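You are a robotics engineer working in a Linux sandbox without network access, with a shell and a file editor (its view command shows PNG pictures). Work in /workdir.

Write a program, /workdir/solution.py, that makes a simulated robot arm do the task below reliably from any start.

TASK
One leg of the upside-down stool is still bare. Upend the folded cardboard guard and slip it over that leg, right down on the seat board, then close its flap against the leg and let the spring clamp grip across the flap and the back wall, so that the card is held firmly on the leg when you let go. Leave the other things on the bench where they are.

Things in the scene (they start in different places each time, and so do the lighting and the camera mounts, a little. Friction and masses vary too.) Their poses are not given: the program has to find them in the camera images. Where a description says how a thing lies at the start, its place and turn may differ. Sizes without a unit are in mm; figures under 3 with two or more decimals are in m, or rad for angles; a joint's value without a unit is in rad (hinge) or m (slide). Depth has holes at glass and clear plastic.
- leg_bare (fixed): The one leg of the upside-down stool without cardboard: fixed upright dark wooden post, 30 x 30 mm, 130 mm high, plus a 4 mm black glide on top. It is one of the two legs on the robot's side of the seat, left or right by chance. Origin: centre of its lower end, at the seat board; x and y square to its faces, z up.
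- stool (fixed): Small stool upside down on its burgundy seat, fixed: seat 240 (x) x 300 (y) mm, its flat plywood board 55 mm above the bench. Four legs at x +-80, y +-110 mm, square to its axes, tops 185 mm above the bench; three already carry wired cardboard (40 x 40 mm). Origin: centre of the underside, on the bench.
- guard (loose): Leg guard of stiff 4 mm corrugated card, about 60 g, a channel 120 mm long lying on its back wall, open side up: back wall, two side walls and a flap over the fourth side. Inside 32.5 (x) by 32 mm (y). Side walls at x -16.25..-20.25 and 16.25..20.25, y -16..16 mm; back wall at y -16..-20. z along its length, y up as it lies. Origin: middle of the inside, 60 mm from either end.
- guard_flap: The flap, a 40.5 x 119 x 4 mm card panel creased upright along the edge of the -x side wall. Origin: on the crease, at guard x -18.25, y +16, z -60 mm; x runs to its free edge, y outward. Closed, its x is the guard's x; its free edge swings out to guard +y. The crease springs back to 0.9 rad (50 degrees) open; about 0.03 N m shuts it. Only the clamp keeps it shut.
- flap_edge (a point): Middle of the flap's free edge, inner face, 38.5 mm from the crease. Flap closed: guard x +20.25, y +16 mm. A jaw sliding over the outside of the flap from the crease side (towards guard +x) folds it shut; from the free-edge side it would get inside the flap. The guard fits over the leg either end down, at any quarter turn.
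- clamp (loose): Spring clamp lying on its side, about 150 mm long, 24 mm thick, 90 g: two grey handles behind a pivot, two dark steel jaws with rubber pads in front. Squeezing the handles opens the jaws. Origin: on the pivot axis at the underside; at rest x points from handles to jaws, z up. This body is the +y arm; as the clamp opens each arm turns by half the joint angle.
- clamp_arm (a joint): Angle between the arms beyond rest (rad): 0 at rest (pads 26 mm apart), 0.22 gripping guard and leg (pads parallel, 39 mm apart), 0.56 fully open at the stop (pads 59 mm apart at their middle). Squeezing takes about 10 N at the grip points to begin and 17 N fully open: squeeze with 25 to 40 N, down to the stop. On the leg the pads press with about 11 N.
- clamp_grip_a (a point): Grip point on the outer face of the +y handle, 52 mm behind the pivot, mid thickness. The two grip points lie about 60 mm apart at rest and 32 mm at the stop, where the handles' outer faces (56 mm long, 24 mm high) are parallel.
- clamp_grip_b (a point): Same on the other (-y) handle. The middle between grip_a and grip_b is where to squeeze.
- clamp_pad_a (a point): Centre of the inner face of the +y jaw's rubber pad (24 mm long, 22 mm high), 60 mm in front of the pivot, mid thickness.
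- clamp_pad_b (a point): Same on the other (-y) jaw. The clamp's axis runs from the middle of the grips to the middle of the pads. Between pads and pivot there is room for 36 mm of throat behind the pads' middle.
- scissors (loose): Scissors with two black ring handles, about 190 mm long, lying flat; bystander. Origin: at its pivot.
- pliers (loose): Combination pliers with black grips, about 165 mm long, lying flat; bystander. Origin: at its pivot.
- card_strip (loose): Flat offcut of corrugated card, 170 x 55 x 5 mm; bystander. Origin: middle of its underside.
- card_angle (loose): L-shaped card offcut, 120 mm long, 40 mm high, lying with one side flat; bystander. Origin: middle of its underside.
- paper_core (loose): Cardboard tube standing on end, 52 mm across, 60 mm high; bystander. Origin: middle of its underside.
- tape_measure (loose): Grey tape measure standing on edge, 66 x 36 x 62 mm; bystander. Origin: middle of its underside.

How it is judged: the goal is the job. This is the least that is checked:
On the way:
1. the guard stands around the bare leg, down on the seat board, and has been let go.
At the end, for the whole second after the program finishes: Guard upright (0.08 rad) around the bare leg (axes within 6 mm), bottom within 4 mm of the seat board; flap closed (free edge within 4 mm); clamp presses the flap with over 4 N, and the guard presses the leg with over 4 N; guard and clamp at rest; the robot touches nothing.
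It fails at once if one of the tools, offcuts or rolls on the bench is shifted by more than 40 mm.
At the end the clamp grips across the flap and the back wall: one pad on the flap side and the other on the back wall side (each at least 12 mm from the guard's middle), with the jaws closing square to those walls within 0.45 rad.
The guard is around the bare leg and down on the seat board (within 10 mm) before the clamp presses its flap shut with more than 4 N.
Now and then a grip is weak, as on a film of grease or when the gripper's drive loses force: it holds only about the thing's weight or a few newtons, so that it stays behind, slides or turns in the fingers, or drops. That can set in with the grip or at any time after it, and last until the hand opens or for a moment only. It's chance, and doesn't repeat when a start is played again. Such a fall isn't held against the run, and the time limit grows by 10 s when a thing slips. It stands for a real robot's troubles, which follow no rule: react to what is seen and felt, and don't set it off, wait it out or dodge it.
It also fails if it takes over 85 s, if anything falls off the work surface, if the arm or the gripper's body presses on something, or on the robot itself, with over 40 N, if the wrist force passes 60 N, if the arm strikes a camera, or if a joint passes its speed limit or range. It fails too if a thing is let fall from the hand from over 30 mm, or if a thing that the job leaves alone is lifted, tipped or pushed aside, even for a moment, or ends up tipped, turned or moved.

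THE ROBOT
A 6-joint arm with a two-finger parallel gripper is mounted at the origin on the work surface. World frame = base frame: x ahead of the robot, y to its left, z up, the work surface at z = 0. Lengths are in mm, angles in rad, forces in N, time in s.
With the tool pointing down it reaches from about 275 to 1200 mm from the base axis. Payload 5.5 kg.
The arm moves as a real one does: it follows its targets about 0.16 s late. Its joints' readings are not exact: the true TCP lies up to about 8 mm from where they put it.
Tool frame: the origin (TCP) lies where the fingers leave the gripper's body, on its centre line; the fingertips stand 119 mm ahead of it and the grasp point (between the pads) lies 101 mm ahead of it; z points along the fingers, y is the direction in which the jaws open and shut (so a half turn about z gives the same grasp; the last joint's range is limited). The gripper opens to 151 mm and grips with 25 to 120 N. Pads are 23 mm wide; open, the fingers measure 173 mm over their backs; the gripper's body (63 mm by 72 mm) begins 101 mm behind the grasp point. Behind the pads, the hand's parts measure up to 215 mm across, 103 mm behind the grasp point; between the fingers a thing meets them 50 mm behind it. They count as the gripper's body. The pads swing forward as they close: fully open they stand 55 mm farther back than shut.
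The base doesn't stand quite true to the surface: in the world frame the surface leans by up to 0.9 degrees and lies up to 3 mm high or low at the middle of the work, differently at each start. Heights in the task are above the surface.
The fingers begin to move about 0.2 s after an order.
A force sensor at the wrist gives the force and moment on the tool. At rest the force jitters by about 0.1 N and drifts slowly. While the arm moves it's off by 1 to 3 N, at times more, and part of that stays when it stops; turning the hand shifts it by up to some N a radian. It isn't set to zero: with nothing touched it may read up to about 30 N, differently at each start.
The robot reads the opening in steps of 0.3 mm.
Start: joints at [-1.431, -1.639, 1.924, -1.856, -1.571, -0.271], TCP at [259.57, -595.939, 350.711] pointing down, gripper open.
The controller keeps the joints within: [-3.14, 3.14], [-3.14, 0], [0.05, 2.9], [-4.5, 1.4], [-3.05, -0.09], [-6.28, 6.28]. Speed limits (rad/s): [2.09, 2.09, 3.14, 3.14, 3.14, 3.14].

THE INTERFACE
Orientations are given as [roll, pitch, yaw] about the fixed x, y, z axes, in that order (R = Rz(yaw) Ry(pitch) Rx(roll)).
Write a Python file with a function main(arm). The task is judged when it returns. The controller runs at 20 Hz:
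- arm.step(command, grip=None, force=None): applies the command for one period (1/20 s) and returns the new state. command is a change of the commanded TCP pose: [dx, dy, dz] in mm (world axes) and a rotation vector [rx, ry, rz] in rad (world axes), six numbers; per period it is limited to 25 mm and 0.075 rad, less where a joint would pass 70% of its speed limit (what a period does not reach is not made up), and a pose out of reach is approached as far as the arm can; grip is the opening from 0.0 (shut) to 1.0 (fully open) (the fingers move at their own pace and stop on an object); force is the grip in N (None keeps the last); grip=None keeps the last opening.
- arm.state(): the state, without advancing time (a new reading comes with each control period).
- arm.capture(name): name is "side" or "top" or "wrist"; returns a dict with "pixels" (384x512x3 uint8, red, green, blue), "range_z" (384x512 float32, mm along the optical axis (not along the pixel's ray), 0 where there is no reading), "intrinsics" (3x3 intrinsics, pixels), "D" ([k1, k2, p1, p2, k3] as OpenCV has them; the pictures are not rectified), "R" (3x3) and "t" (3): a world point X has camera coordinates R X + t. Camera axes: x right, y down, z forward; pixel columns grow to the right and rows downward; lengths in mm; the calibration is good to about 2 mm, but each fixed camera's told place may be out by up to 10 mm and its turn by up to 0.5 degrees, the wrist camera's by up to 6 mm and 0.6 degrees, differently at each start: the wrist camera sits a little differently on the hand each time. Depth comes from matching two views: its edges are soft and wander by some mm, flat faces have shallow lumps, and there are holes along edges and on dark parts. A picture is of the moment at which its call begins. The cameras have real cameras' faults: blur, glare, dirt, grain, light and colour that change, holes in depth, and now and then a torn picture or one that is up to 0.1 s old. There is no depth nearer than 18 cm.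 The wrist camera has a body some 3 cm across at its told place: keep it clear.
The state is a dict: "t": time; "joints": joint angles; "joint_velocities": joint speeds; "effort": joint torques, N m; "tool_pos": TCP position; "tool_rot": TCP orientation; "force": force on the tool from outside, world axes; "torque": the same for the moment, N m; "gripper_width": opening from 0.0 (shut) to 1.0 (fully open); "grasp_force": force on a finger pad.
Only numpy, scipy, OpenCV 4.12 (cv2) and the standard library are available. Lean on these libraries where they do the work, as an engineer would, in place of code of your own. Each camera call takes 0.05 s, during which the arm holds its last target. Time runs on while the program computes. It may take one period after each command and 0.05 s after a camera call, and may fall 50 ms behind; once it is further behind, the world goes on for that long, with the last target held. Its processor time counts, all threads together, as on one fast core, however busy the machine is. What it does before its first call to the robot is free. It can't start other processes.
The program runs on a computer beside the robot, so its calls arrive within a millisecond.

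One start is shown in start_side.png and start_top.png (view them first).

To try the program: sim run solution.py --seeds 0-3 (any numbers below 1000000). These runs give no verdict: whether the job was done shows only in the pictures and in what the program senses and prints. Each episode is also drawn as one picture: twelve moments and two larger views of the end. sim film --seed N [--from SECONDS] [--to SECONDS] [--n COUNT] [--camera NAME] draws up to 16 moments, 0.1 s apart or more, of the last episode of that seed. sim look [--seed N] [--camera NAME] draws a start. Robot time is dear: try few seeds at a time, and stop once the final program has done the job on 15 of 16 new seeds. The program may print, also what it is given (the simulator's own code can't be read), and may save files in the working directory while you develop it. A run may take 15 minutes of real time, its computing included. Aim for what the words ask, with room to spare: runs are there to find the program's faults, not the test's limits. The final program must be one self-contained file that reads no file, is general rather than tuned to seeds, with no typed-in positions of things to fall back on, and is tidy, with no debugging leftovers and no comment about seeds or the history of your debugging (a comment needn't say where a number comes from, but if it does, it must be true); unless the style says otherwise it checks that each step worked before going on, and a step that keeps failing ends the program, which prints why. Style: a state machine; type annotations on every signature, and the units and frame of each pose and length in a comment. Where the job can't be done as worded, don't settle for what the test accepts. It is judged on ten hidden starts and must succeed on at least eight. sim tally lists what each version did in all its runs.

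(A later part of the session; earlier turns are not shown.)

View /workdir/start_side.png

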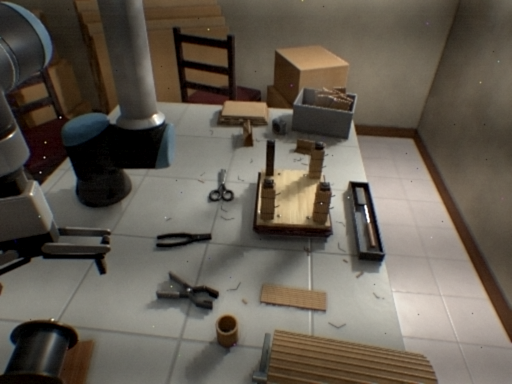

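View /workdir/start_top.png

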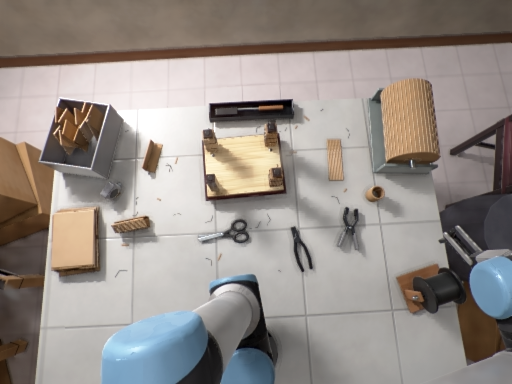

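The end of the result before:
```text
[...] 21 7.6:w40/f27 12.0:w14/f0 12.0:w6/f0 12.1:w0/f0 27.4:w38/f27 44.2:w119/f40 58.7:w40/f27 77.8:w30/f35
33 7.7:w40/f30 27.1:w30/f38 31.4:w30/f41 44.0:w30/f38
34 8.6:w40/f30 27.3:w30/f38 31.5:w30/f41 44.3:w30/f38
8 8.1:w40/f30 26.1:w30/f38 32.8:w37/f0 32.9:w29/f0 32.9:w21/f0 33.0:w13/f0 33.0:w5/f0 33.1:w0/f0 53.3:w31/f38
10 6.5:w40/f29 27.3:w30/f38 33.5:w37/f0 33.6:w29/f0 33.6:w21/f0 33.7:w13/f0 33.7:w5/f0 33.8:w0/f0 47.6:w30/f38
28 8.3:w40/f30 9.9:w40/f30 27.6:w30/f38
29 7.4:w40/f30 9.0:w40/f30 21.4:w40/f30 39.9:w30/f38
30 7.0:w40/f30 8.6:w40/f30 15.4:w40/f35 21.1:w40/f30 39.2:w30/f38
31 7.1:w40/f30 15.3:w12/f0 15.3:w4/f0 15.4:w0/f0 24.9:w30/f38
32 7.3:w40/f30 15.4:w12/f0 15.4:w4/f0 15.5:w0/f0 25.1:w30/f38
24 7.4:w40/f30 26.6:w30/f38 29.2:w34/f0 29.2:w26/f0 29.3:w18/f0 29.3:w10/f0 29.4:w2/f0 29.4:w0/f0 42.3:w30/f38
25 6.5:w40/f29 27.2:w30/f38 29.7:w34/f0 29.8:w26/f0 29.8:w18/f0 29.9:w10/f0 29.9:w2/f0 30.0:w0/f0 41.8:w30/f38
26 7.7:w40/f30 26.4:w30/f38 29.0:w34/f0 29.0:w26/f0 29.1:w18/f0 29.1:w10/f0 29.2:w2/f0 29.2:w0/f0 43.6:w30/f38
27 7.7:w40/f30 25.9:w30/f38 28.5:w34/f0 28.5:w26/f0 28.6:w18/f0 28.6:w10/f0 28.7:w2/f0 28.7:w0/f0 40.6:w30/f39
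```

```bash
cd /workdir; sed -n '640,$p' solution.py | head -c 29500
```

```bash
cd /workdir; sed -n '640,$p' solution.py | tail -c +29501; awk 'length>100{print FILENAME": "FNR": "length}' solution.py
```

```text
            raise StepFailed("the goal is out of reach")
        ends = [apply(pose, GRASP_Z * Z) for pose in (self.target, goal)]
        polar = np.array([(np.hypot(x, y), np.arctan2(y, x), max(z, height)) for x, y, z in ends])
        waypoints = []
        for share in np.linspace(0, 1, 13):
            radius, bearing, level = polar[0] + share * (polar[1] - polar[0])
            pose = tool_pose(first + share * (last - first))
            pose[:3, 3] = radius * np.cos(bearing), radius * np.sin(bearing), level
            waypoints.append(pose @ shift(-GRASP_Z * Z))
        self.follow([*waypoints, goal])
        self.settle()

    def set_fingers(self, opening: float, force: float) -> None:
        """Move the fingers to an opening (mm), or until they stop on something, with force (N)."""
        self.holding = None
        widths = []
        while len(widths) < 6 or (np.ptp(widths[-3:]) > 0.4 and len(widths) < 40):
            self.step(self.target, opening, force)
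            widths.append(self.opening())

    def ease_fingers(self, opening: float, force: float) -> None:
        """Move the fingers slowly to an opening (mm) while the arm makes up for the pads' swing."""
        self.holding = None
        start, first = self.target, self.opening()
        for width in np.linspace(first, opening, int(abs(opening - first) / 4) + 2)[1:]:
            reached = max(width, self.opening() - 22)  # in case the fingers stop early
            self.step(start @ shift((pad_setback(reached) - pad_setback(first)) * Z), width, force)

    def close_on(self, width: float, force: float) -> None:
        """Grip something width (mm) across with force (N), and check that it is held."""
        self.ease_fingers(width, force)
        self.set_fingers(0.0, force)
        self.hold(width)

    def grips(self, width: float) -> bool:
        """Whether the fingers are about width (mm) apart."""
        return abs(self.opening() - width) < GRIP_TOLERANCE

    def hold(self, width: float) -> None:
        """Check that the fingers are closed on something width (mm) across, now and from now on."""
        if not self.grips(width):
            raise StepFailed(f"the fingers closed to {self.opening():.0f} mm, not {width:.0f} mm")
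        self.holding = width

    def view(self, name: str, frames: int = 3) -> View:
        """Merge the depth of several pictures; a pixel counts if two of them agree."""
        shots = [self.arm.capture(name) for _ in range(frames)]
        shot = shots[-1]
        intrinsics, distortion = np.array(shot["intrinsics"]), np.array(shot["D"])
        stack = np.array([each["range_z"] for each in shots])
        if name not in self.rays:
            pixels = np.dstack(np.indices(stack.shape[1:], float)[::-1])
            flat = cv2.undistortPoints(pixels.reshape(-1, 1, 2), intrinsics, distortion)
            self.rays[name] = np.dstack([flat.reshape(pixels.shape), np.ones(stack.shape[1:])])
        count = np.sum(stack > 0, 0)
        median = np.take_along_axis(np.sort(stack, 0), frames - 1 - count[None] // 2, 0)
        agree = (stack > 0) & (np.abs(stack - median) < 0.012 * median)
        count = agree.sum(0)
        depth = np.where(count >= 2, (stack * agree).sum(0) / np.maximum(count, 1), np.nan)
        camera = shift(shot["t"])
        camera[:3, :3] = shot["R"]
        camera = inv(camera)
        if name == "wrist":
            camera = shift(-self.pose()[:3, :3] @ self.camera_error) @ camera
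        grid = apply(camera, self.rays[name] * depth[..., None])
        return View(depth, grid, camera, intrinsics, distortion)

    def calibrate_camera(self) -> None:
        """Find the wrist camera's offset from where it sees the two empty fingers."""
        self.camera_error = np.zeros(3)
        points = apply(inv(self.pose()), self.view("wrist").points())
        tip, inner = TIP_Z - pad_setback(self.opening()), self.opening() / 2
        points = points[(np.abs(points[:, 2] - tip + 8) < 18) & (np.abs(points[:, 0]) < 25)
                        & (np.abs(np.abs(points[:, 1]) - inner - 5) < 16)]
        errors = []
        for side in (1, -1):
            finger = points[points[:, 1] * side > 0]
            if len(finger) < 60:
                raise StepFailed("the wrist camera does not see the fingers")
            flank = np.median(finger[finger[:, 0] > np.percentile(finger[:, 0], 90) - 2.5, 0])
            finger = finger[np.abs(finger[:, 0] - flank) < 1.2]
            errors.append((flank - PAD_HALF_WIDTH, np.percentile(finger[:, 1], (8, 92)).mean(),
                           np.percentile(finger[:, 2], 96) + TIP_UNSEEN - tip))
        self.camera_error = np.mean(errors, 0)


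# ------------------------------------------------------------------------------- the task

class State(Enum):
    SURVEY = auto()
    PICK_GUARD = auto()
    RELAY_GUARD = auto()
    ALIGN_GUARD = auto()
    LOWER_GUARD = auto()
    CHECK_GUARD = auto()
    PICK_CLAMP = auto()
    ALIGN_CLAMP = auto()
    SET_CLAMP = auto()
    CHECK_CLAMP = auto()
    RECOVER = auto()
    SEARCH = auto()
    DONE = auto()


class Task:
    """The state machine: each state's method does its step, checks it and names the next."""

    def __init__(self, arm: Any) -> None:
        self.robot = Robot(arm)
        self.guard = Part("guard", guard_shape, guard_starts, GUARD_OPENING, GUARD_FORCE,
                          GUARD_WIDTH)
        self.clamp = Part("clamp", clamp_shape, clamp_starts, CLAMP_OPENING, CLAMP_FORCE,
                          CLAMP_SQUEEZED)
        self.part = self.guard  # the one being worked on
        self.bench = np.eye(4)  # pose of the bench top, as last seen
        self.leg = np.eye(4)  # pose of the bare leg, x axis as the stool's
        self.stool = stool_shape(1)  # leg frame
        self.scenery = np.empty((0, 3))  # mm, world: points on what is not handled
        self.surroundings = np.empty((0, 3))  # mm, world: points lately seen around the part
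        self.top_error = np.zeros(3)  # mm, world: top camera's minus wrist camera's places
        self.seat = np.eye(4)  # the guard's goal (leg frame)
        self.lookout: Array | None = None  # tool pose from which the seated guard is seen
        self.picked_at = np.eye(4)  # tool pose of the latest grip
        self.failure = State.SURVEY, StepFailed("none")  # the latest state that failed, and why

    def run(self) -> None:
        state, tries = State.SURVEY, Counter()
        while state is not State.DONE:
            tries[state] += 1
            if tries[state] > (3 if state is State.RECOVER else 1) * MAX_TRIES:
                print(f"Giving up: {state.name} keeps coming round. "
                      f"Last failure, in {self.failure[0].name}: {self.failure[1]}")
                return
            print(f"{self.robot.state['t']:5.1f} s  {state.name}")
            try:
                state = getattr(self, state.name.lower())()
            except StepFailed as failure:
                print(f"{self.robot.state['t']:5.1f} s  {state.name} failed: {failure}")
                if state is not State.RECOVER:
                    self.failure = state, failure
                state = State.SURVEY if state is State.SURVEY else State.RECOVER
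        print("Done: the guard is clamped on the leg.")

    # ---- looking

    def survey(self) -> State:
        """Find the stool, the guard and the clamp from above, and calibrate the wrist camera."""
        robot = self.robot
        robot.step(robot.target, GUARD_OPENING, GUARD_FORCE)
        view, height = self.top_view()
        self.find_stool(view, height)
        low = (height > 14) & ~ndimage.binary_dilation(height > 34, iterations=2)
        scenery = (height > 7) & (height < 220)
        for part, mask, size in ((self.guard, height > 25, (125, 47, 64)),
                                 (self.clamp, low, (148, 70, 24))):
            fits = []
            for blob in blobs(view, mask, 60):
                top = np.percentile(apply(inv(self.bench), blob)[:, 2], 97)
                if np.all(np.abs(np.subtract((*footprint(blob)[2:], top), size)) < (32, 25, 13)):
                    fits.append(best_fit(part.model, part.starts(blob, False), view, blob,
                                         (20, 20, 20, 0.02, 0.02, 0.3, 0) if part is self.clamp
                                         else (20, 20, 20, 0.02, 0.3, 0.05, 0), 6.0))
            part.fit = max(fits, key=lambda fit: fit.quality, default=None)
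            if part.fit is None or part.fit.quality < 0.45:
                raise StepFailed(f"the top camera does not show the {part.name}")
            covered = scenery.copy()
            covered[scenery] = self.distance_to(part, view.grid[scenery]) < 6
            covered = ndimage.binary_dilation(covered, iterations=3)
            scenery &= ~covered
            part.spot = roomiest_spot(view, np.where(covered, 0.0, height), part.fit.pose)
        self.scenery = voxelised(view.grid[scenery], 10.0)
        robot.set_fingers(GUARD_OPENING, GUARD_FORCE)
        robot.calibrate_camera()
        return State.PICK_GUARD

    def top_view(self) -> tuple[View, Array]:
        """The top camera's view and its pixels' heights (mm) over the bench, without the arm."""
        view = self.robot.view("top", 5)
        view.grid -= self.top_error
        view.camera = shift(-self.top_error) @ view.camera
        self.bench = fit_bench(view.points(), self.bench)
        height = np.nan_to_num(apply(inv(self.bench), view.grid)[..., 2], nan=-1.0)
        robot = height > 5
        points = view.grid[robot]
        robot[robot] = ((arm_distance(self.robot.joints(), points) < 30) | (points[:, 2] > 340)
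                        | (np.linalg.norm(points - self.robot.pose()[:3, 3], axis=1) < 150))
        height[ndimage.binary_dilation(robot, iterations=4)] = -1.0
        return view, height

    def find_stool(self, view: View, height: Array) -> None:
        """Take the board-sized patch at board height; the thinner near leg is the bare one."""
        for blob in blobs(view, np.abs(height - BOARD_HEIGHT) < 7, 1500):
            middle, along, length, width = footprint(blob)
            if abs(length - 295) > 40 or abs(width - 235) > 40:
                continue
            away = np.cross(along, Z)
            stool = frame(middle + np.median(blob[:, 2]) * Z, self.bench[:3, 2],
                          away * np.sign(away @ middle))
            tops = view.grid[height > BOARD_HEIGHT + 70]
            legs = {side: stool @ shift((-LEG_X, side * LEG_Y, 0)) for side in (1, -1)}
            side = min(legs, key=lambda side: np.sum(
                leg_shape().distance(apply(inv(legs[side]), tops)) < 25))
            self.stool = stool_shape(side)
            fit = fit_model(lambda _: self.stool, Fit(legs[side]), view, view.grid[height > 48],
                            (15, 15, 5, 0, 0, 0.05, 0), (15, 6), 1500)
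            if fit.quality > 0.5:
                self.leg = fit.pose
                return
        raise StepFailed("the top camera does not show the stool")

    def distance_to(self, part: Part, points: Array) -> Array:
        """Distance (mm) from each point (world) to where a part was last seen."""
        return part.model(part.fit.joint).distance(apply(inv(part.fit.pose), points))

    def wrist_view(self, around: Array, radius: float) -> tuple[View, Array]:
        """A wrist view and its points (mm, world) near a place, without bench and fingers."""
        view = self.robot.view("wrist")
        points = view.points()
        self.bench = fit_bench(points, self.bench)
        points = points[(np.linalg.norm(points - around, axis=1) < radius)
                        & (apply(inv(self.bench), points)[:, 2] > 7)]
        fingers = Shape(finger_boxes(self.robot.opening()))
        return view, points[fingers.distance(apply(inv(self.robot.pose()), points)) > 2.5]

    def refit_stool(self, view: View, points: Array) -> Fit:
        """Update the leg's pose from a wrist view, if that shows enough of the stool."""
        board = points[apply(inv(self.leg), points)[:, 2] > -15]
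        fit = fit_model(lambda _: self.stool, Fit(self.leg), view, board,
                        (15, 15, 15, 0.02, 0.02, 0.02, 0), (25, 9, 3), 1200)
        if fit.quality > 0.5 and fit.support > 2000:
            self.leg = fit.pose
        return fit

    def off_stool(self, points: Array, margin: float) -> Array:
        return points[self.stool.distance(apply(inv(self.leg), points)) > margin]

    def locate(self, part: Part) -> None:
        """Refit a part from where the hand stands, and note what is around it."""
        rough = part.fit
        view, points = self.wrist_view(rough.pose[:3, 3], 260.0)
        loose = points
        if self.stool.distance(apply(inv(self.leg), rough.pose[None, :3, 3]))[0] < 100:
            self.refit_stool(view, points)
            loose = self.off_stool(points, 3.0)
        loose = loose[np.linalg.norm(loose - rough.pose[:3, 3], axis=1) < 115]
        fit = fit_model(part.model, rough, view, loose, ANY_POSE)
        if fit.quality < 0.8 and len(loose) > 300:
            near = loose[self.distance_to(part, loose) < 30]
            starts = [rough] + (part.starts(near, True) if len(near) > 100 else [])
            fit = best_fit(part.model, starts, view, loose, ANY_POSE)
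        if fit.quality < 0.6 or fit.support < 400:
            raise NotSeen(f"the wrist camera does not show the {part.name}")
        part.fit = replace(self.levelled(part, fit, view, loose), close_up=True)
        others = points[self.distance_to(part, points) > 10]
        sparse = voxelised(others, 6.0)
        self.surroundings = sparse[cKDTree(others).query(sparse, 8)[0][:, -1] < 4.0]

    def levelled(self, part: Part, fit: Fit, view: View, points: Array) -> Fit:
        """If a part nearly lies flat on one of its faces, refit it lying flat."""
        up = self.bench[:3, 2] @ fit.pose[:3, :3]
        axis = int(np.abs(up).argmax())
        tilt = np.cross(np.sign(up[axis]) * np.eye(3)[axis], up)
        if np.linalg.norm(tilt) > 0.12:
            return fit
        spread = [5, 5, 5, 0.003, 0.003, 0.003, 0.1]
        spread[3 + axis] = 0.1
        flat = fit_model(part.model, replace(fit, pose=fit.pose @ turn(tilt)), view, points,
                         spread, (6, 4))
        return flat if flat.support > 0.96 * fit.support else fit

    def see_in_hand(self, part: Part, view: View, points: Array, spread: Sequence[float]) -> None:
        """Update how a part sits in the hand; it may have slid, or turned about the tool's y."""
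        tool = self.robot.pose()
        points = points[np.abs(apply(inv(tool), points)[:, 1]) < 50]
        fit = fit_model(part.model, replace(part.held, pose=tool @ part.held.pose), view, points,
                        spread, (15, 6, 3), 900)
        if fit.quality < 0.75 or fit.support < 600:
            pads = shift(GRASP_Z * Z)
            starts = [replace(part.held, pose=tool @ pads @ turn(angle * Y) @ inv(pads) @ part.held.pose)
                      for angle in np.arange(-1.75, 1.8, 0.35)]
            fit = best_fit(part.model, starts, view, points, spread, 3.0)
        if fit.quality < 0.55 or fit.support < 300:
            raise StepFailed(f"the {part.name} is not seen in the hand")
        part.held = replace(fit, pose=inv(tool) @ fit.pose)

    # ---- planning

    def obstacles(self, seen: Array | None = None) -> Array:
        """Points (mm, world) to keep clear of. Close to the part, only seen ones count."""
        far = np.linalg.norm(self.scenery - self.part.fit.pose[:3, 3], axis=1) > 90
        return np.vstack([self.scenery[far], apply(self.leg, self.stool.samples(22.0)),
                          np.empty((0, 3)) if seen is None else seen])

    def room(self, tools: Sequence[Array], opening: float, obstacles: Array) -> tuple[float, float]:
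        """Least clearance (mm) at a series of tool poses and the time (s) to turn the joints."""
        joints, least, seconds = self.robot.joints(), np.inf, 0.0
        for tool in tools:
            before, joints = joints, solve_joints(tool, joints)
            if joints is None:
                return -np.inf, 0.0
            least = min(least, clearance(joints, opening, obstacles))
            seconds += np.abs(joints - before).max() / 1.35
        return least, seconds

    def can_close(self, tool: Array, opening: float, width: float) -> bool:
        """Whether the fingers miss bench and stool as they close (mm) from an open tool pose."""
        tip = TIP_Z - pad_setback(opening)
        swept = Shape([box((-PAD_HALF_WIDTH, side * width / 2, tip - 40),
                           (PAD_HALF_WIDTH, side * (opening / 2 + 11), tip)) for side in (1, -1)])
        points = apply(tool, swept.samples(15.0))
        return bool(apply(inv(self.bench), points)[:, 2].min() > 1
                    and self.stool.distance(apply(inv(self.leg), points)).min() > 1)

    def grasp_room(self, grasp: Grasp, obstacles: Array) -> tuple[float, float]:
        """Least clearance (mm) on the way into a grip on the guard, and the time (s) to there."""
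        tool = self.guard.fit.pose @ grasp.open_tool
        if self.guard.fit.close_up and not self.can_close(tool, grasp.opening, grasp.width):
            return -np.inf, 0.0
        return self.room([tool @ shift(-STAND_OFF * Z), tool], grasp.opening, obstacles)

    def guard_grasps(self) -> Iterator[tuple[Grasp, float]]:
        """Slanted grips across the side walls near an end, each with a penalty (s)."""
        up = self.guard.fit.pose[2, :3]  # world z in the guard frame
        for end, side, (slant, penalty) in itertools.product(
                (1, -1), (1, -1), ((0.79, 0.0), (0.66, 4.0), (0.92, 4.0))):
            back = side * np.cos(slant) * Y + end * np.sin(slant) * Z
            if back @ up > 0.5 and end * up[2] > -0.5:
                pads = frame((0, 5 * side, 40 * end), -back, -end * Z)
                folds_flap = end < 0  # at that end the pad pinches the flap half shut
                yield (Grasp.at(pads, GUARD_WIDTH, GUARD_OPENING),
                       penalty + (side < 0) + 2 * folds_flap)

    def guard_seats(self, end: float) -> list[Array]:
        """Poses (leg frame) of the guard on the leg, one end up, that leave room for the clamp."""
        seats = [turn(quarter * np.pi / 2 * Z) @ frame(GUARD_HALF_LENGTH * Z, end * Z, X)
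                 for quarter in range(4)]
        handles = np.array([(-160.0, 0.0, 0.0)])  # mm, guard frame
        return [seat for seat in seats if self.stool.distance(apply(seat, handles))[0] > 25]

    def best_seat(self, grasp: Array, obstacles: Array) -> tuple[float, Array]:
        """Cost and pose (leg frame) of the best seat for a grasp (tool pose, guard frame)."""
        options = []
        for seat in self.guard_seats(np.sign(grasp[2, 3])):
            tool = self.leg @ seat @ grasp
            gap, seconds = self.room([tool, tool @ shift(-LOOK_BACK * Z)], GUARD_OPENING, obstacles)
            clamping = self.clamp_goal(seat) @ shift(-CLAMP_RUN_UP * X) @ self.clamp_grasp(CLAMP_STOP)
            gap = min(gap, self.room([clamping], CLAMP_OPENING, obstacles)[0])
            inside = self.stool.distance(apply(seat, grasp[None, :3, 3] * (1, 1.5, 0)))[0] < 62
            options.append((seconds + 60 / gap + 3 * inside if gap > 4 else np.inf, seat))
        return min(options, key=lambda option: option[0])

    def plan_guard(self, obstacles: Array) -> Grasp | None:
        """The best grip in which the guard can go on the leg, or None."""
        guard = self.guard.fit.pose
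        if abs(guard[2, 0]) > 0.5 or guard[2, 1] < -0.7:
            return None
        rough, best, least = self.off_leg(self.obstacles()), None, np.inf
        for grasp, cost in sorted(self.guard_grasps(), key=lambda option: option[1]):
            gap, seconds = self.grasp_room(grasp, obstacles)
            cost += seconds + 40 / max(gap, 1e-3)
            if gap > 2 and cost < least:
                cost += self.best_seat(grasp.tool, rough)[0]
                if cost < least:
                    best, least = grasp, cost
        return best

    def off_leg(self, points: Array) -> Array:
        """The points (mm, world) without those on the bare leg."""
        local = apply(inv(self.leg), points)
        return points[(np.abs(local[:, :2]).max(1) > 45) | (local[:, 2] < 5)]

    def clamp_grasp(self, angle: float) -> Array:
        """Tool pose (clamp frame) at the grip points of the squeezed or less open clamp."""
        behind = 45.6 + 6.4 * angle / CLAMP_STOP
        return frame((-behind, 0, 5 + TIP_Z - pad_setback(CLAMP_SQUEEZED)), -Z, X)

    def clamp_goal(self, seat: Array) -> Array:
        """Pose of the open clamp round the guard, halfway up, its handles on the crease side."""
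        return self.leg @ frame((GUARD_HALF_LENGTH - 12) * Z, Z, seat[:3, 0]) @ shift(-55 * X)

    # ---- the guard

    def pick_guard(self) -> State:
        """Look at the guard from close by, grip it across its side walls and lift it."""
        robot, guard = self.robot, self.guard
        robot.step(robot.target, GUARD_OPENING, GUARD_FORCE)
        grasp = self.plan_guard(self.obstacles())
        for _ in range(3):
            rough = guard.fit.pose
            stand = (self.overlook(rough[:3, 3]) if grasp is None
                     else rough @ grasp.open_tool @ shift(-STAND_OFF * Z))
            self.go(stand, 270.0)
            self.locate(guard)
            obstacles = self.obstacles(self.surroundings)
            if not self.top_error.any():
                self.adopt_wrist_frame(rough[:3, 3] - guard.fit.pose[:3, 3])
            if (grasp is not None and self.grasp_room(grasp, obstacles)[0] > 1
                    and np.linalg.norm(rotvec_between(stand, guard.fit.pose @ grasp.tool)) < 0.3):
                break
            grasp = self.plan_guard(obstacles)
            if grasp is None:
                return State.RELAY_GUARD
        else:
            raise StepFailed("no clear way to the guard")
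        self.take_guard(grasp)
        return State.ALIGN_GUARD

    def take_guard(self, grasp: Grasp) -> None:
        """Grip the guard and lift it."""
        robot, guard = self.robot, self.guard
        self.reach(guard.fit.pose @ grasp.open_tool)
        guard.held, self.picked_at = Fit(inv(grasp.tool), FLAP_OPEN), robot.target
        robot.close_on(grasp.width, GUARD_FORCE)
        self.lift_guard()

    def lift_guard(self) -> None:
        """Raise the held guard off the ground, or right off the leg if it is near that."""
        x, y, z = apply(inv(self.leg), (self.robot.target @ self.guard.held.pose)[:3, 3])
        rise = max(LEG_LENGTH + 85 - z, 10.0) if np.hypot(x, y) < 40 else 40.0
        self.robot.follow([shift(rise * self.leg[:3, 2]) @ self.robot.target], 150.0)

    def adopt_wrist_frame(self, error: Array) -> None:
        """Shift what the top camera showed by its error (mm, world) against the wrist camera."""
        self.top_error = error
        self.scenery = self.scenery - error
        for pose in (self.leg, self.clamp.fit.pose, self.clamp.spot, self.guard.spot):
            pose[:3, 3] -= error

    def overlook(self, place: Array) -> Array:
        """Tool pose, pointing down, from which the wrist camera sees a place (mm, world)."""
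        outward = unit(place * (1, 1, 0))
        pads = place - 30 * outward + 110 * Z
        over_stool = self.stool.distance(apply(inv(self.leg), pads[None]))[0] < 130
        pads[2] = max(pads[2], 240.0 if over_stool else 0.0)
        return frame(pads, -Z, outward) @ shift(-GRASP_Z * Z)

    def go(self, goal: Array, height: float) -> None:
        """Move to a tool pose: straight if it is close, else by way of a safe height (mm)."""
        start = self.robot.target
        if (np.linalg.norm(goal[:3, 3] - start[:3, 3]) < 60
                and np.linalg.norm(rotvec_between(start, goal)) < 0.4):
            self.robot.follow([goal], 150.0)
            self.robot.settle()
        else:
            self.robot.travel(goal, height)

    def reach(self, tool: Array) -> None:
        """Bring the open hand to a tool pose along its own axis, feeling for contact."""
        robot = self.robot
        zero = robot.rest_force()
        robot.follow([tool @ shift(-65 * Z)], 150.0)
        if any(robot.probe(tool @ shift(-short * Z), speed, zero, limit)
               for short, speed, limit in ((18, 100.0, 9.0), (4, 45.0, 7.0), (0, 15.0, 6.0))):
            robot.follow([robot.target @ shift(-2 * Z)], 40.0)
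            if np.linalg.norm(robot.target[:3, 3] - tool[:3, 3]) > 9:
                raise StepFailed("the fingers met something on the way in")

    def relay_grasps(self) -> Iterator[Grasp]:
        """Ways to take a lying guard: across its side walls, its flap and back, or its ends."""
        up = self.guard.fit.pose[2, :3]  # world z in the guard frame
        if abs(up[2]) > 0.8:
            return
        level = unit(up * (1, 1, 0))
        for sign in (1, -1):
            if up[1] > 0.7:
                yield Grasp.at(frame(5 * Y, -Y, sign * Z), GUARD_WIDTH, GUARD_OPENING)
            if abs(up[0]) > 0.7:
                above = np.sign(up[0]) * X
                for along, slant, high in itertools.product((0, 35, -35), (0, 0.5, -0.5), (7, 18)):
                    pads = frame(high * above + along * Z, -apply(turn(slant * Y), above), sign * Z)
                    yield Grasp.at(pads, GUARD_WIDTH - 1, 92.0, 15 * Y)
            for slant in (-0.75, -0.4, 0.0, 0.4, 0.75):
                back = apply(turn(slant * Z), level)
                yield Grasp.at(frame(10 * level, -back, sign * np.cross(Z, back)),
                               2 * GUARD_HALF_LENGTH, 2 * GUARD_HALF_LENGTH + 18)

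    def rest_cost(self, rest: Array) -> float:
        """Penalty (s) for laying the guard in a pose: best open side up, else flap outward."""
        outward = unit(rest[:3, 3] * (1, 1, 0))
        return (-40 * rest[2, 1] - 8 * rest[:3, 1] @ outward + 3 * abs(rest[:3, 2] @ outward)
                + np.linalg.norm(rotvec_between(self.guard.fit.pose, rest)))

    def relay_guard(self) -> State:
        """Take a guard that lies badly to a roomy spot, open side up if that can be."""
        robot, guard = self.robot, self.guard
        obstacles, options = self.obstacles(self.surroundings), []
        rests = [guard.spot @ turn(quarter * np.pi / 2 * Y) @ turn(roll * np.pi / 2 * Z)
                 for quarter in range(4) for roll in (0, 1, -1)]
        for grasp in self.relay_grasps():
            gap, seconds = self.grasp_room(grasp, obstacles)
            options += [(seconds + 30 / gap + self.rest_cost(rest), grasp, rest)
                        for rest in rests if gap > 1 and (rest @ grasp.tool)[2, 2] < -np.cos(MOST_TILT)]
        for _, grasp, rest in sorted(options, key=lambda option: option[0]):
            if self.room([rest @ grasp.tool], grasp.opening, obstacles)[0] > 5:
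                break
        else:
            raise StepFailed("the guard lies where the hand cannot take it")
        robot.step(robot.target, grasp.opening, GUARD_FORCE)
        self.go(guard.fit.pose @ grasp.open_tool @ shift(-STAND_OFF * Z), 250.0)
        self.locate(guard)
        if self.grasp_room(grasp, self.obstacles(self.surroundings))[0] <= 0:
            raise StepFailed("seen from close by, the fingers have no room")
        self.take_guard(grasp)
        self.put_down(shift(6 * Z) @ rest @ grasp.tool, 25.0, grasp.opening)
        guard.fit = Fit(rest, FLAP_OPEN)
        return State.PICK_GUARD

    def align_guard(self) -> State:
        """Stand the guard up over the leg and line the two up in the same wrist pictures."""
        robot, guard = self.robot, self.guard
        obstacles = self.off_leg(self.obstacles())
        cost, self.seat = self.best_seat(inv(guard.held.pose), obstacles)
        if not np.isfinite(cost):
            raise StepFailed("the guard cannot go on the leg in this grip")
        planned = guard.held.pose
        self.lookout = self.guard_tool(0.0) @ shift(-LOOK_BACK * Z)
        self.go(self.guard_tool(LEG_LENGTH + 42), 310.0)
        for attempt in range(4):
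            view, points = self.wrist_view(apply(self.leg, 100 * Z), 330.0)
            self.see_guard_in_hand(view, points)
            if np.linalg.norm(rotvec_between(planned, guard.held.pose)) > 0.3:
                raise StepFailed("the guard has turned in the hand")
            guard.fit = replace(guard.held, pose=robot.pose() @ guard.held.pose)
            points = points[self.distance_to(guard, points) > 6]
            if attempt == 0 and self.refit_stool(view, points).quality < 0.5:
                raise StepFailed("the wrist camera does not show the stool")
            self.refit_leg(view, points)
            goal = self.guard_tool(LEG_LENGTH + 8)
            if self.room([self.guard_tool(0.0)], GUARD_OPENING, obstacles)[0] < 2:
                raise StepFailed("the hand has no room at the leg in this grip")
            error = np.linalg.norm((goal @ guard.held.pose - guard.fit.pose)[:3, 3])
            if error > 8:
                robot.follow([self.guard_tool(LEG_LENGTH + 25)], 150.0)
            robot.follow([goal], 100.0)
            robot.settle()
            if error < 2.5:
                return State.LOWER_GUARD
        raise StepFailed("the guard does not keep still in the hand")

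    def guard_tool(self, height: float) -> Array:
        """
```

```text
Tool pose that holds the guard in line with the leg, height (mm) over the board."""
        play = 1.6 * np.tan(np.clip(self.guard.held.joint, 0, 0.9))  # the open flap leaves room
        return (self.leg @ shift(height * Z) @ self.seat @ shift((-FLAP_BIAS, -play, 0))
                @ inv(self.guard.held.pose))

    def see_guard_in_hand(self, view: View, points: Array) -> None:
        """Refit the held guard; its lower end is taken to be where its points end."""
        guard = self.guard
        self.see_in_hand(guard, view, points, (1, 10, 10, 0.2, 0.02, 0.005, 0.2))
        local = apply(inv(self.robot.pose() @ guard.held.pose), points)
        local = local[guard_shape(guard.held.joint).distance(local) < 1.5]
        down = -self.seat[2, 2]
        end = np.percentile(down * local[:, 2], 99) + 1.5
        guard.held.pose = guard.held.pose @ shift(down * (end - GUARD_HALF_LENGTH) * Z)

    def refit_leg(self, view: View, points: Array) -> None:
        """Update the leg's place across its length from its own points."""
        points = points[apply(inv(self.leg), points)[:, 2] > 8]
        points = points[leg_shape().distance(apply(inv(self.leg), points)) < 12]
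        fit = fit_model(leg_shape, Fit(self.leg), view, points, (8, 8, 0, 0, 0, 0, 0), (8, 3), 2500)
        if fit.quality < 0.6 or fit.support < 250:
            raise StepFailed("the wrist camera does not show the bare leg")
        self.leg = fit.pose

    def lower_guard(self) -> State:
        """Feed the guard over the leg's top, slide it down to the board and let go."""
        robot = self.robot
        start, zero = robot.target, robot.rest_force()
        across = start[:3, 1]
        down = unit(-self.leg[:3, 2] + across * (across @ self.leg[:3, 2]))
        for offset in (0.0, 1.2, -1.2, 2.4, -2.4):
            above = shift(offset * across) @ start
            robot.follow([above], 40.0)
            if not robot.probe(shift(15 * down) @ above, 18.0, zero, 5.0):
                break
            robot.follow([shift(-4 * down) @ robot.target], 40.0)
        else:
            raise StepFailed("the guard keeps catching on the top of the leg")
        left = self.slide_down(down, LEG_LENGTH - 7, zero)
        if left > 20:
            raise StepFailed(f"the guard jams {left:.0f} mm above the board")
        self.let_go(GUARD_OPENING)
        return State.CHECK_GUARD

    def slide_down(self, down: Array, depth: float, zero: Array) -> float:
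        """Lower until the guard stands, yielding sideways; return the depth (mm) not used."""
        robot, left = self.robot, depth
        while left > -5:
            force = robot.state["force"] - zero
            push = -force @ down
            sideways = force + push * down
            if push > (5.5 if left < 6 else 14.0):
                robot.step(robot.pose())
                break
            size = np.linalg.norm(sideways)
            give = sideways * min(0.03 * max(size - 3.0, 0.0), 0.25) / max(size, 1e-6)
            advance = PERIOD * (15.0 if max(size, push) > 8 else np.clip(7 * (left - 4), 6, 55))
            robot.step(shift(advance * down + give) @ robot.target)
            left -= advance
        return float(left)

    def check_guard(self) -> State:
        """See that the guard stands round the leg, on the board."""
        self.go(self.lookout, 270.0)
        view, points = self.wrist_view(apply(self.leg, 60 * Z), 330.0)
        self.refit_stool(view, points)
        local = apply(inv(self.leg), points)
        points = points[(local[:, 2] > 6) & (leg_shape().distance(local) > 1.5)]
        fit = fit_model(guard_shape, Fit(self.leg @ self.seat, FLAP_OPEN), view, points,
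                        (4, 5, 20, 0.03, 0.02, 0.05, 0.3), (15, 6, 3))
        x, y, z = apply(inv(self.leg), fit.pose[:3, 3])
        if fit.quality < 0.6 or fit.support < 800 or np.hypot(x, y) > 9:
            raise NotSeen("the guard does not stand round the leg")
        self.guard.fit = fit
        if z > GUARD_HALF_LENGTH + 4:
            raise StepFailed("the guard is stuck above the board")
        self.part = self.clamp
        return State.PICK_CLAMP

    # ---- the clamp

    def pick_clamp(self) -> State:
        """Look at the clamp from close by, squeeze its handles to the stop and lift it."""
        robot, clamp = self.robot, self.clamp
        robot.step(robot.target, CLAMP_OPENING, CLAMP_FORCE)
        for _ in range(3):
            stand = self.clamp_face_up() @ shift((15, 0, 80)) @ self.clamp_grasp(0.0)
            if stand[2, 2] > -0.8 or self.room([stand], CLAMP_OPENING, self.obstacles())[0] < 20:
                stand = self.overlook(clamp.fit.pose[:3, 3])
            self.go(stand, 260.0)
            self.locate(clamp)
            tool = self.clamp_face_up() @ self.clamp_grasp(0.0)
            if np.linalg.norm(rotvec_between(stand, tool)) < 0.3:
                break
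        variant = self.clamp_variant(self.obstacles(self.surroundings))
        tool = clamp.fit.pose @ self.clamp_grasp(clamp.fit.joint) @ variant @ CLAMP_SWING
        if np.linalg.norm(rotvec_between(stand, tool)) > 0.3:
            self.go(tool @ shift(-STAND_OFF * Z), 260.0)
        self.reach(tool)
        clamp.held = Fit(inv(self.clamp_grasp(CLAMP_STOP) @ variant), CLAMP_STOP)
        self.picked_at = robot.target
        robot.close_on(CLAMP_SQUEEZED, CLAMP_FORCE)
        self.lift_clamp()
        return State.ALIGN_CLAMP

    def clamp_face_up(self) -> Array:
        """The clamp's pose, with its z axis made to point up: both its sides are alike."""
        fit = self.clamp.fit
        if fit.pose[2, 2] < 0:
            fit.pose = fit.pose @ shift(24 * Z) @ turn(np.pi * X)
        return fit.pose

    def clamp_variant(self, obstacles: Array) -> Array:
        """The least change (tool frame) to the usual grip on the clamp that leaves room."""
        usual = self.clamp.fit.pose @ self.clamp_grasp(self.clamp.fit.joint)
        pads = shift(GRASP_Z * Z)
        for slant, along, higher in itertools.product((0, 0.45, -0.45), (0, 10, -10), (0, 7)):
            variant = (shift((along, 0, -higher - 7 * abs(slant)))
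                       @ pads @ turn(slant * Y) @ inv(pads))
            tool = usual @ variant @ CLAMP_SWING
            if (tool[2, 2] < -0.6 and self.can_close(tool, CLAMP_OPENING, CLAMP_SQUEEZED)
                    and self.room([tool], CLAMP_OPENING, obstacles)[0] > 1):
                return variant
        raise StepFailed("the clamp lies where the hand cannot take it")

    def lift_clamp(self) -> None:
        """Raise the held clamp, first drawing its jaws back if they are round the guard."""
        robot = self.robot
        pose = robot.target @ self.clamp.held.pose
        x, y, _ = apply(inv(pose), apply(self.leg, GUARD_HALF_LENGTH * Z))
        if abs(y) < 25 and 0 < x < 110:
            robot.follow([shift((x - 115) * pose[:3, 0]) @ robot.target], 80.0)
        robot.follow([shift(40 * Z) @ robot.target], 150.0)

    def align_clamp(self) -> State:
        """Look at the clamp in the hand and at the stool, then come down behind the crease."""
        robot, clamp = self.robot, self.clamp
        robot.travel(self.clamp_goal(self.seat) @ shift((35, 85, 125)) @ inv(clamp.held.pose), 250.0)
        view, points = self.wrist_view(apply(self.leg, 100 * Z), 330.0)
        self.see_clamp_in_hand(view, points, 0.4)
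        if self.refit_stool(view, points[self.distance_to(clamp, points) > 6]).quality < 0.5:
            raise StepFailed("the wrist camera does not show the stool")
        behind = shift(-2 * self.leg[:3, :3] @ self.seat[:3, 1]) @ self.clamp_goal(self.seat)
        robot.follow([behind @ shift((-CLAMP_RUN_UP, 0, height)) @ inv(clamp.held.pose)
                      for height in (115, 0)], 250.0)
        robot.settle()
        self.see_clamp_in_hand(*self.wrist_view(robot.pose()[:3, 3], 200.0), 0.15)
        return State.SET_CLAMP

    def see_clamp_in_hand(self, view: View, points: Array, most_turn: float) -> None:
        """Refit the held clamp; it must be open, held by its handles and little turned (rad)."""
        clamp = self.clamp
        before = clamp.held.pose
        self.see_in_hand(clamp, view, self.off_guard(points), (8, 1, 8, 0.01, 0.2, 0.01, 0.02))
        clamp.fit = replace(clamp.held, pose=self.robot.pose() @ clamp.held.pose)
        x, _, z = apply(inv(clamp.held.pose), GRASP_Z * Z)
        if (np.linalg.norm(rotvec_between(before, clamp.held.pose)) > most_turn
                or clamp.held.joint < CLAMP_STOP - 0.08 or not (-78 < x < -28 and -5 < z < 42)):
            raise StepFailed("the clamp has slipped in the hand")

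    def off_guard(self, points: Array) -> Array:
        """The points (mm, world) that lie neither on the stool nor on the seated guard."""
        local = apply(inv(self.leg @ self.seat), points)
        return self.off_stool(points[guard_shape(0.0).distance(local) > 2], 5.0)

    def set_clamp(self) -> State:
        """Slide the jaws over flap and back wall, let them close and take the hand away."""
        robot = self.robot
        tool = self.clamp_goal(self.seat) @ inv(self.clamp.held.pose)
        if robot.probe(tool, 45.0, robot.rest_force(), 12.0):
            raise StepFailed("the clamp's jaws catch on the guard")
        self.let_go(CLAMP_OPENING)
        return State.CHECK_CLAMP

    def check_clamp(self) -> State:
        """See that the clamp sits across the closed flap and the back wall."""
        goal = self.clamp_goal(self.seat)
        self.robot.follow([goal @ shift((25, 0, 115)) @ self.clamp_grasp(0.0)], 250.0)
        self.robot.settle()
        view, points = self.wrist_view(apply(self.leg, 60 * Z), 330.0)
        self.refit_stool(view, points)
        fit = fit_model(clamp_shape, Fit(goal, CLAMP_ON_LEG), view, self.off_guard(points),
                        (10, 5, 15, 0.1, 0.2, 0.1, 0.1))
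        if fit.quality < 0.55 or fit.support < 400:
            raise NotSeen("the clamp is not on the guard")
        self.clamp.fit = fit
        on_guard = inv(self.leg @ self.seat) @ fit.pose
        x, y, _ = apply(on_guard, np.array([60.0, 0.0, 12.0]))  # mm: between the pads
        print("FINAL", x, y, _, fit.joint, on_guard[:3, 0])
        if (abs(fit.joint - CLAMP_ON_LEG) > 0.07 or abs(x) > 12 or abs(y) > 6
                or abs(on_guard[1, 0]) > 0.25):
            raise StepFailed("the clamp sits badly on the guard")
        return State.DONE

    # ---- after a failure

    def let_go(self, opening: float) -> None:
        """Open the fingers to an opening (mm) and draw the hand back along its axis."""
        robot = self.robot
        if self.part is self.clamp and robot.opening() > 2:
            robot.ease_fingers(min(opening, 62.0), CLAMP_FORCE)
        robot.set_fingers(opening, self.part.force)
        self.part.held = None
        robot.follow([robot.target @ shift(-LOOK_BACK * Z)], 150.0)

    def put_down(self, tool: Array, search: float, opening: float) -> None:
        """Lower the held part to a tool pose, feeling for the bench from search (mm) above."""
        robot = self.robot
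        robot.holding = None
        self.go(shift(search * Z) @ tool, 310.0)
        zero = robot.rest_force()
        if search < 10 or not robot.probe(shift(10 * Z) @ tool, 20.0, zero, 6.0):
            robot.probe(tool, 10.0, zero, 6.0)
        self.let_go(opening)

    def set_aside(self, part: Part) -> None:
        """Put a badly held part down, so that it can be gripped afresh.

        It may swing down from the fingers, so the bench is felt for from its full length up.
        """
        robot = self.robot
        opening = min(max(part.opening, robot.opening() + 18), FULL_OPENING)
        rise = robot.pose()[:3, 3] - self.picked_at[:3, 3]
        if np.linalg.norm(rise) < 100:
            self.put_down(self.picked_at, max(rise[2], 0.0), opening)
            return
        rests = [part.spot]
        if part is self.guard:  # standing on either end, at any quarter turn
            rests = [part.spot @ turn(quarter * np.pi / 2 * Y) @ shift(40 * Y) @ turn(end * X)
                     for quarter in range(4) for end in (np.pi / 2, -np.pi / 2)]
        options = []
        for rest in rests:
            tool = rest @ inv(part.held.pose)
            excess = max(np.arccos(np.clip(-tool[2, 2], -1, 1)) - MOST_TILT, 0.0)
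            if excess > 0:
                pads = shift(apply(tool, GRASP_Z * Z))
                tool = pads @ turn(excess * unit(np.cross(Z, tool[:3, 2]))) @ inv(pads) @ tool
            gap, seconds = self.room([tool], opening, self.obstacles())
            options.append((seconds + 30 * excess + 50 * (gap < 2), rest, tool))
        _, rest, tool = min(options, key=lambda option: option[0])
        pads_height = apply(inv(self.bench) @ tool, GRASP_Z * Z)[2]
        self.put_down(shift(-3 * Z) @ tool, max(135.0 - pads_height, 25.0), opening)
        part.fit = Fit(rest, FLAP_OPEN if part is self.guard else 0.0)

    def recover(self) -> State:
        """Free the hand or resume with what it holds, depending on what went wrong."""
        robot, part = self.robot, self.part
        state, failure = self.failure
        pick, align, check = ((State.PICK_GUARD, State.ALIGN_GUARD, State.CHECK_GUARD)
                              if part is self.guard
                              else (State.PICK_CLAMP, State.ALIGN_CLAMP, State.CHECK_CLAMP))
        robot.holding = None
        robot.settle()
        if part.held is None:
            robot.follow([robot.target @ shift(-30 * Z)], 150.0)
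            if state is State.SEARCH and part is self.guard and self.lookout is not None:
                return check  # from above, a guard on the leg hardly differs from the leg
            return State.SEARCH if isinstance(failure, NotSeen) else pick
        robot.set_fingers(0.0, part.force)
        at_leg = state in (State.LOWER_GUARD, State.SET_CLAMP)
        lift = self.lift_guard if part is self.guard else self.lift_clamp
        if (robot.grips(part.width) and state is not State.RELAY_GUARD
                and (at_leg or isinstance(failure, GripLost))):
            robot.hold(part.width)
            lift()
            return align
        short = (robot.pose() @ part.held.pose - self.clamp_goal(self.seat))[:3, 3]
        if at_leg and (part is self.guard or np.linalg.norm(short) < 12):
            self.let_go(part.opening)
            return check
        if robot.opening() > 2:
            if at_leg:
                lift()
            self.set_aside(part)
            return pick
        left_behind = np.linalg.norm((robot.pose() - self.picked_at)[:3, 3]) < 130
        self.let_go(part.opening)
        return pick if left_behind else State.SEARCH

    def search(self) -> State:
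        """Clear the top camera's view and take what is new on the bench for the lost part."""
        robot, part = self.robot, self.part
        robot.travel(tool_pose(robot.home), 290.0)
        view, height = self.top_view()
        new = height > 14
        points = view.grid[new]
        other = self.clamp if part is self.guard else self.guard
        new[new] = ((cKDTree(self.scenery).query(points)[0] > 13)
                    & (self.distance_to(other, points) > 12))
        largest = max(blobs(view, new, 25), key=len, default=None)
        if largest is None:
            raise NotSeen(f"the top camera does not show the {part.name}")
        points = view.grid[new]
        points = points[np.linalg.norm(points - largest.mean(0), axis=1) < 100]
        part.fit = best_fit(part.model, part.starts(points, True), view, points, ANY_POSE, 6.0)
        return State.PICK_GUARD if part is self.guard else State.PICK_CLAMP


def main(arm: Any) -> None:
    Task(arm).run()
solution.py: 431: 106
solution.py: 918: 105
solution.py: 985: 102
solution.py: 1131: 104
solution.py: 1317: 101
```

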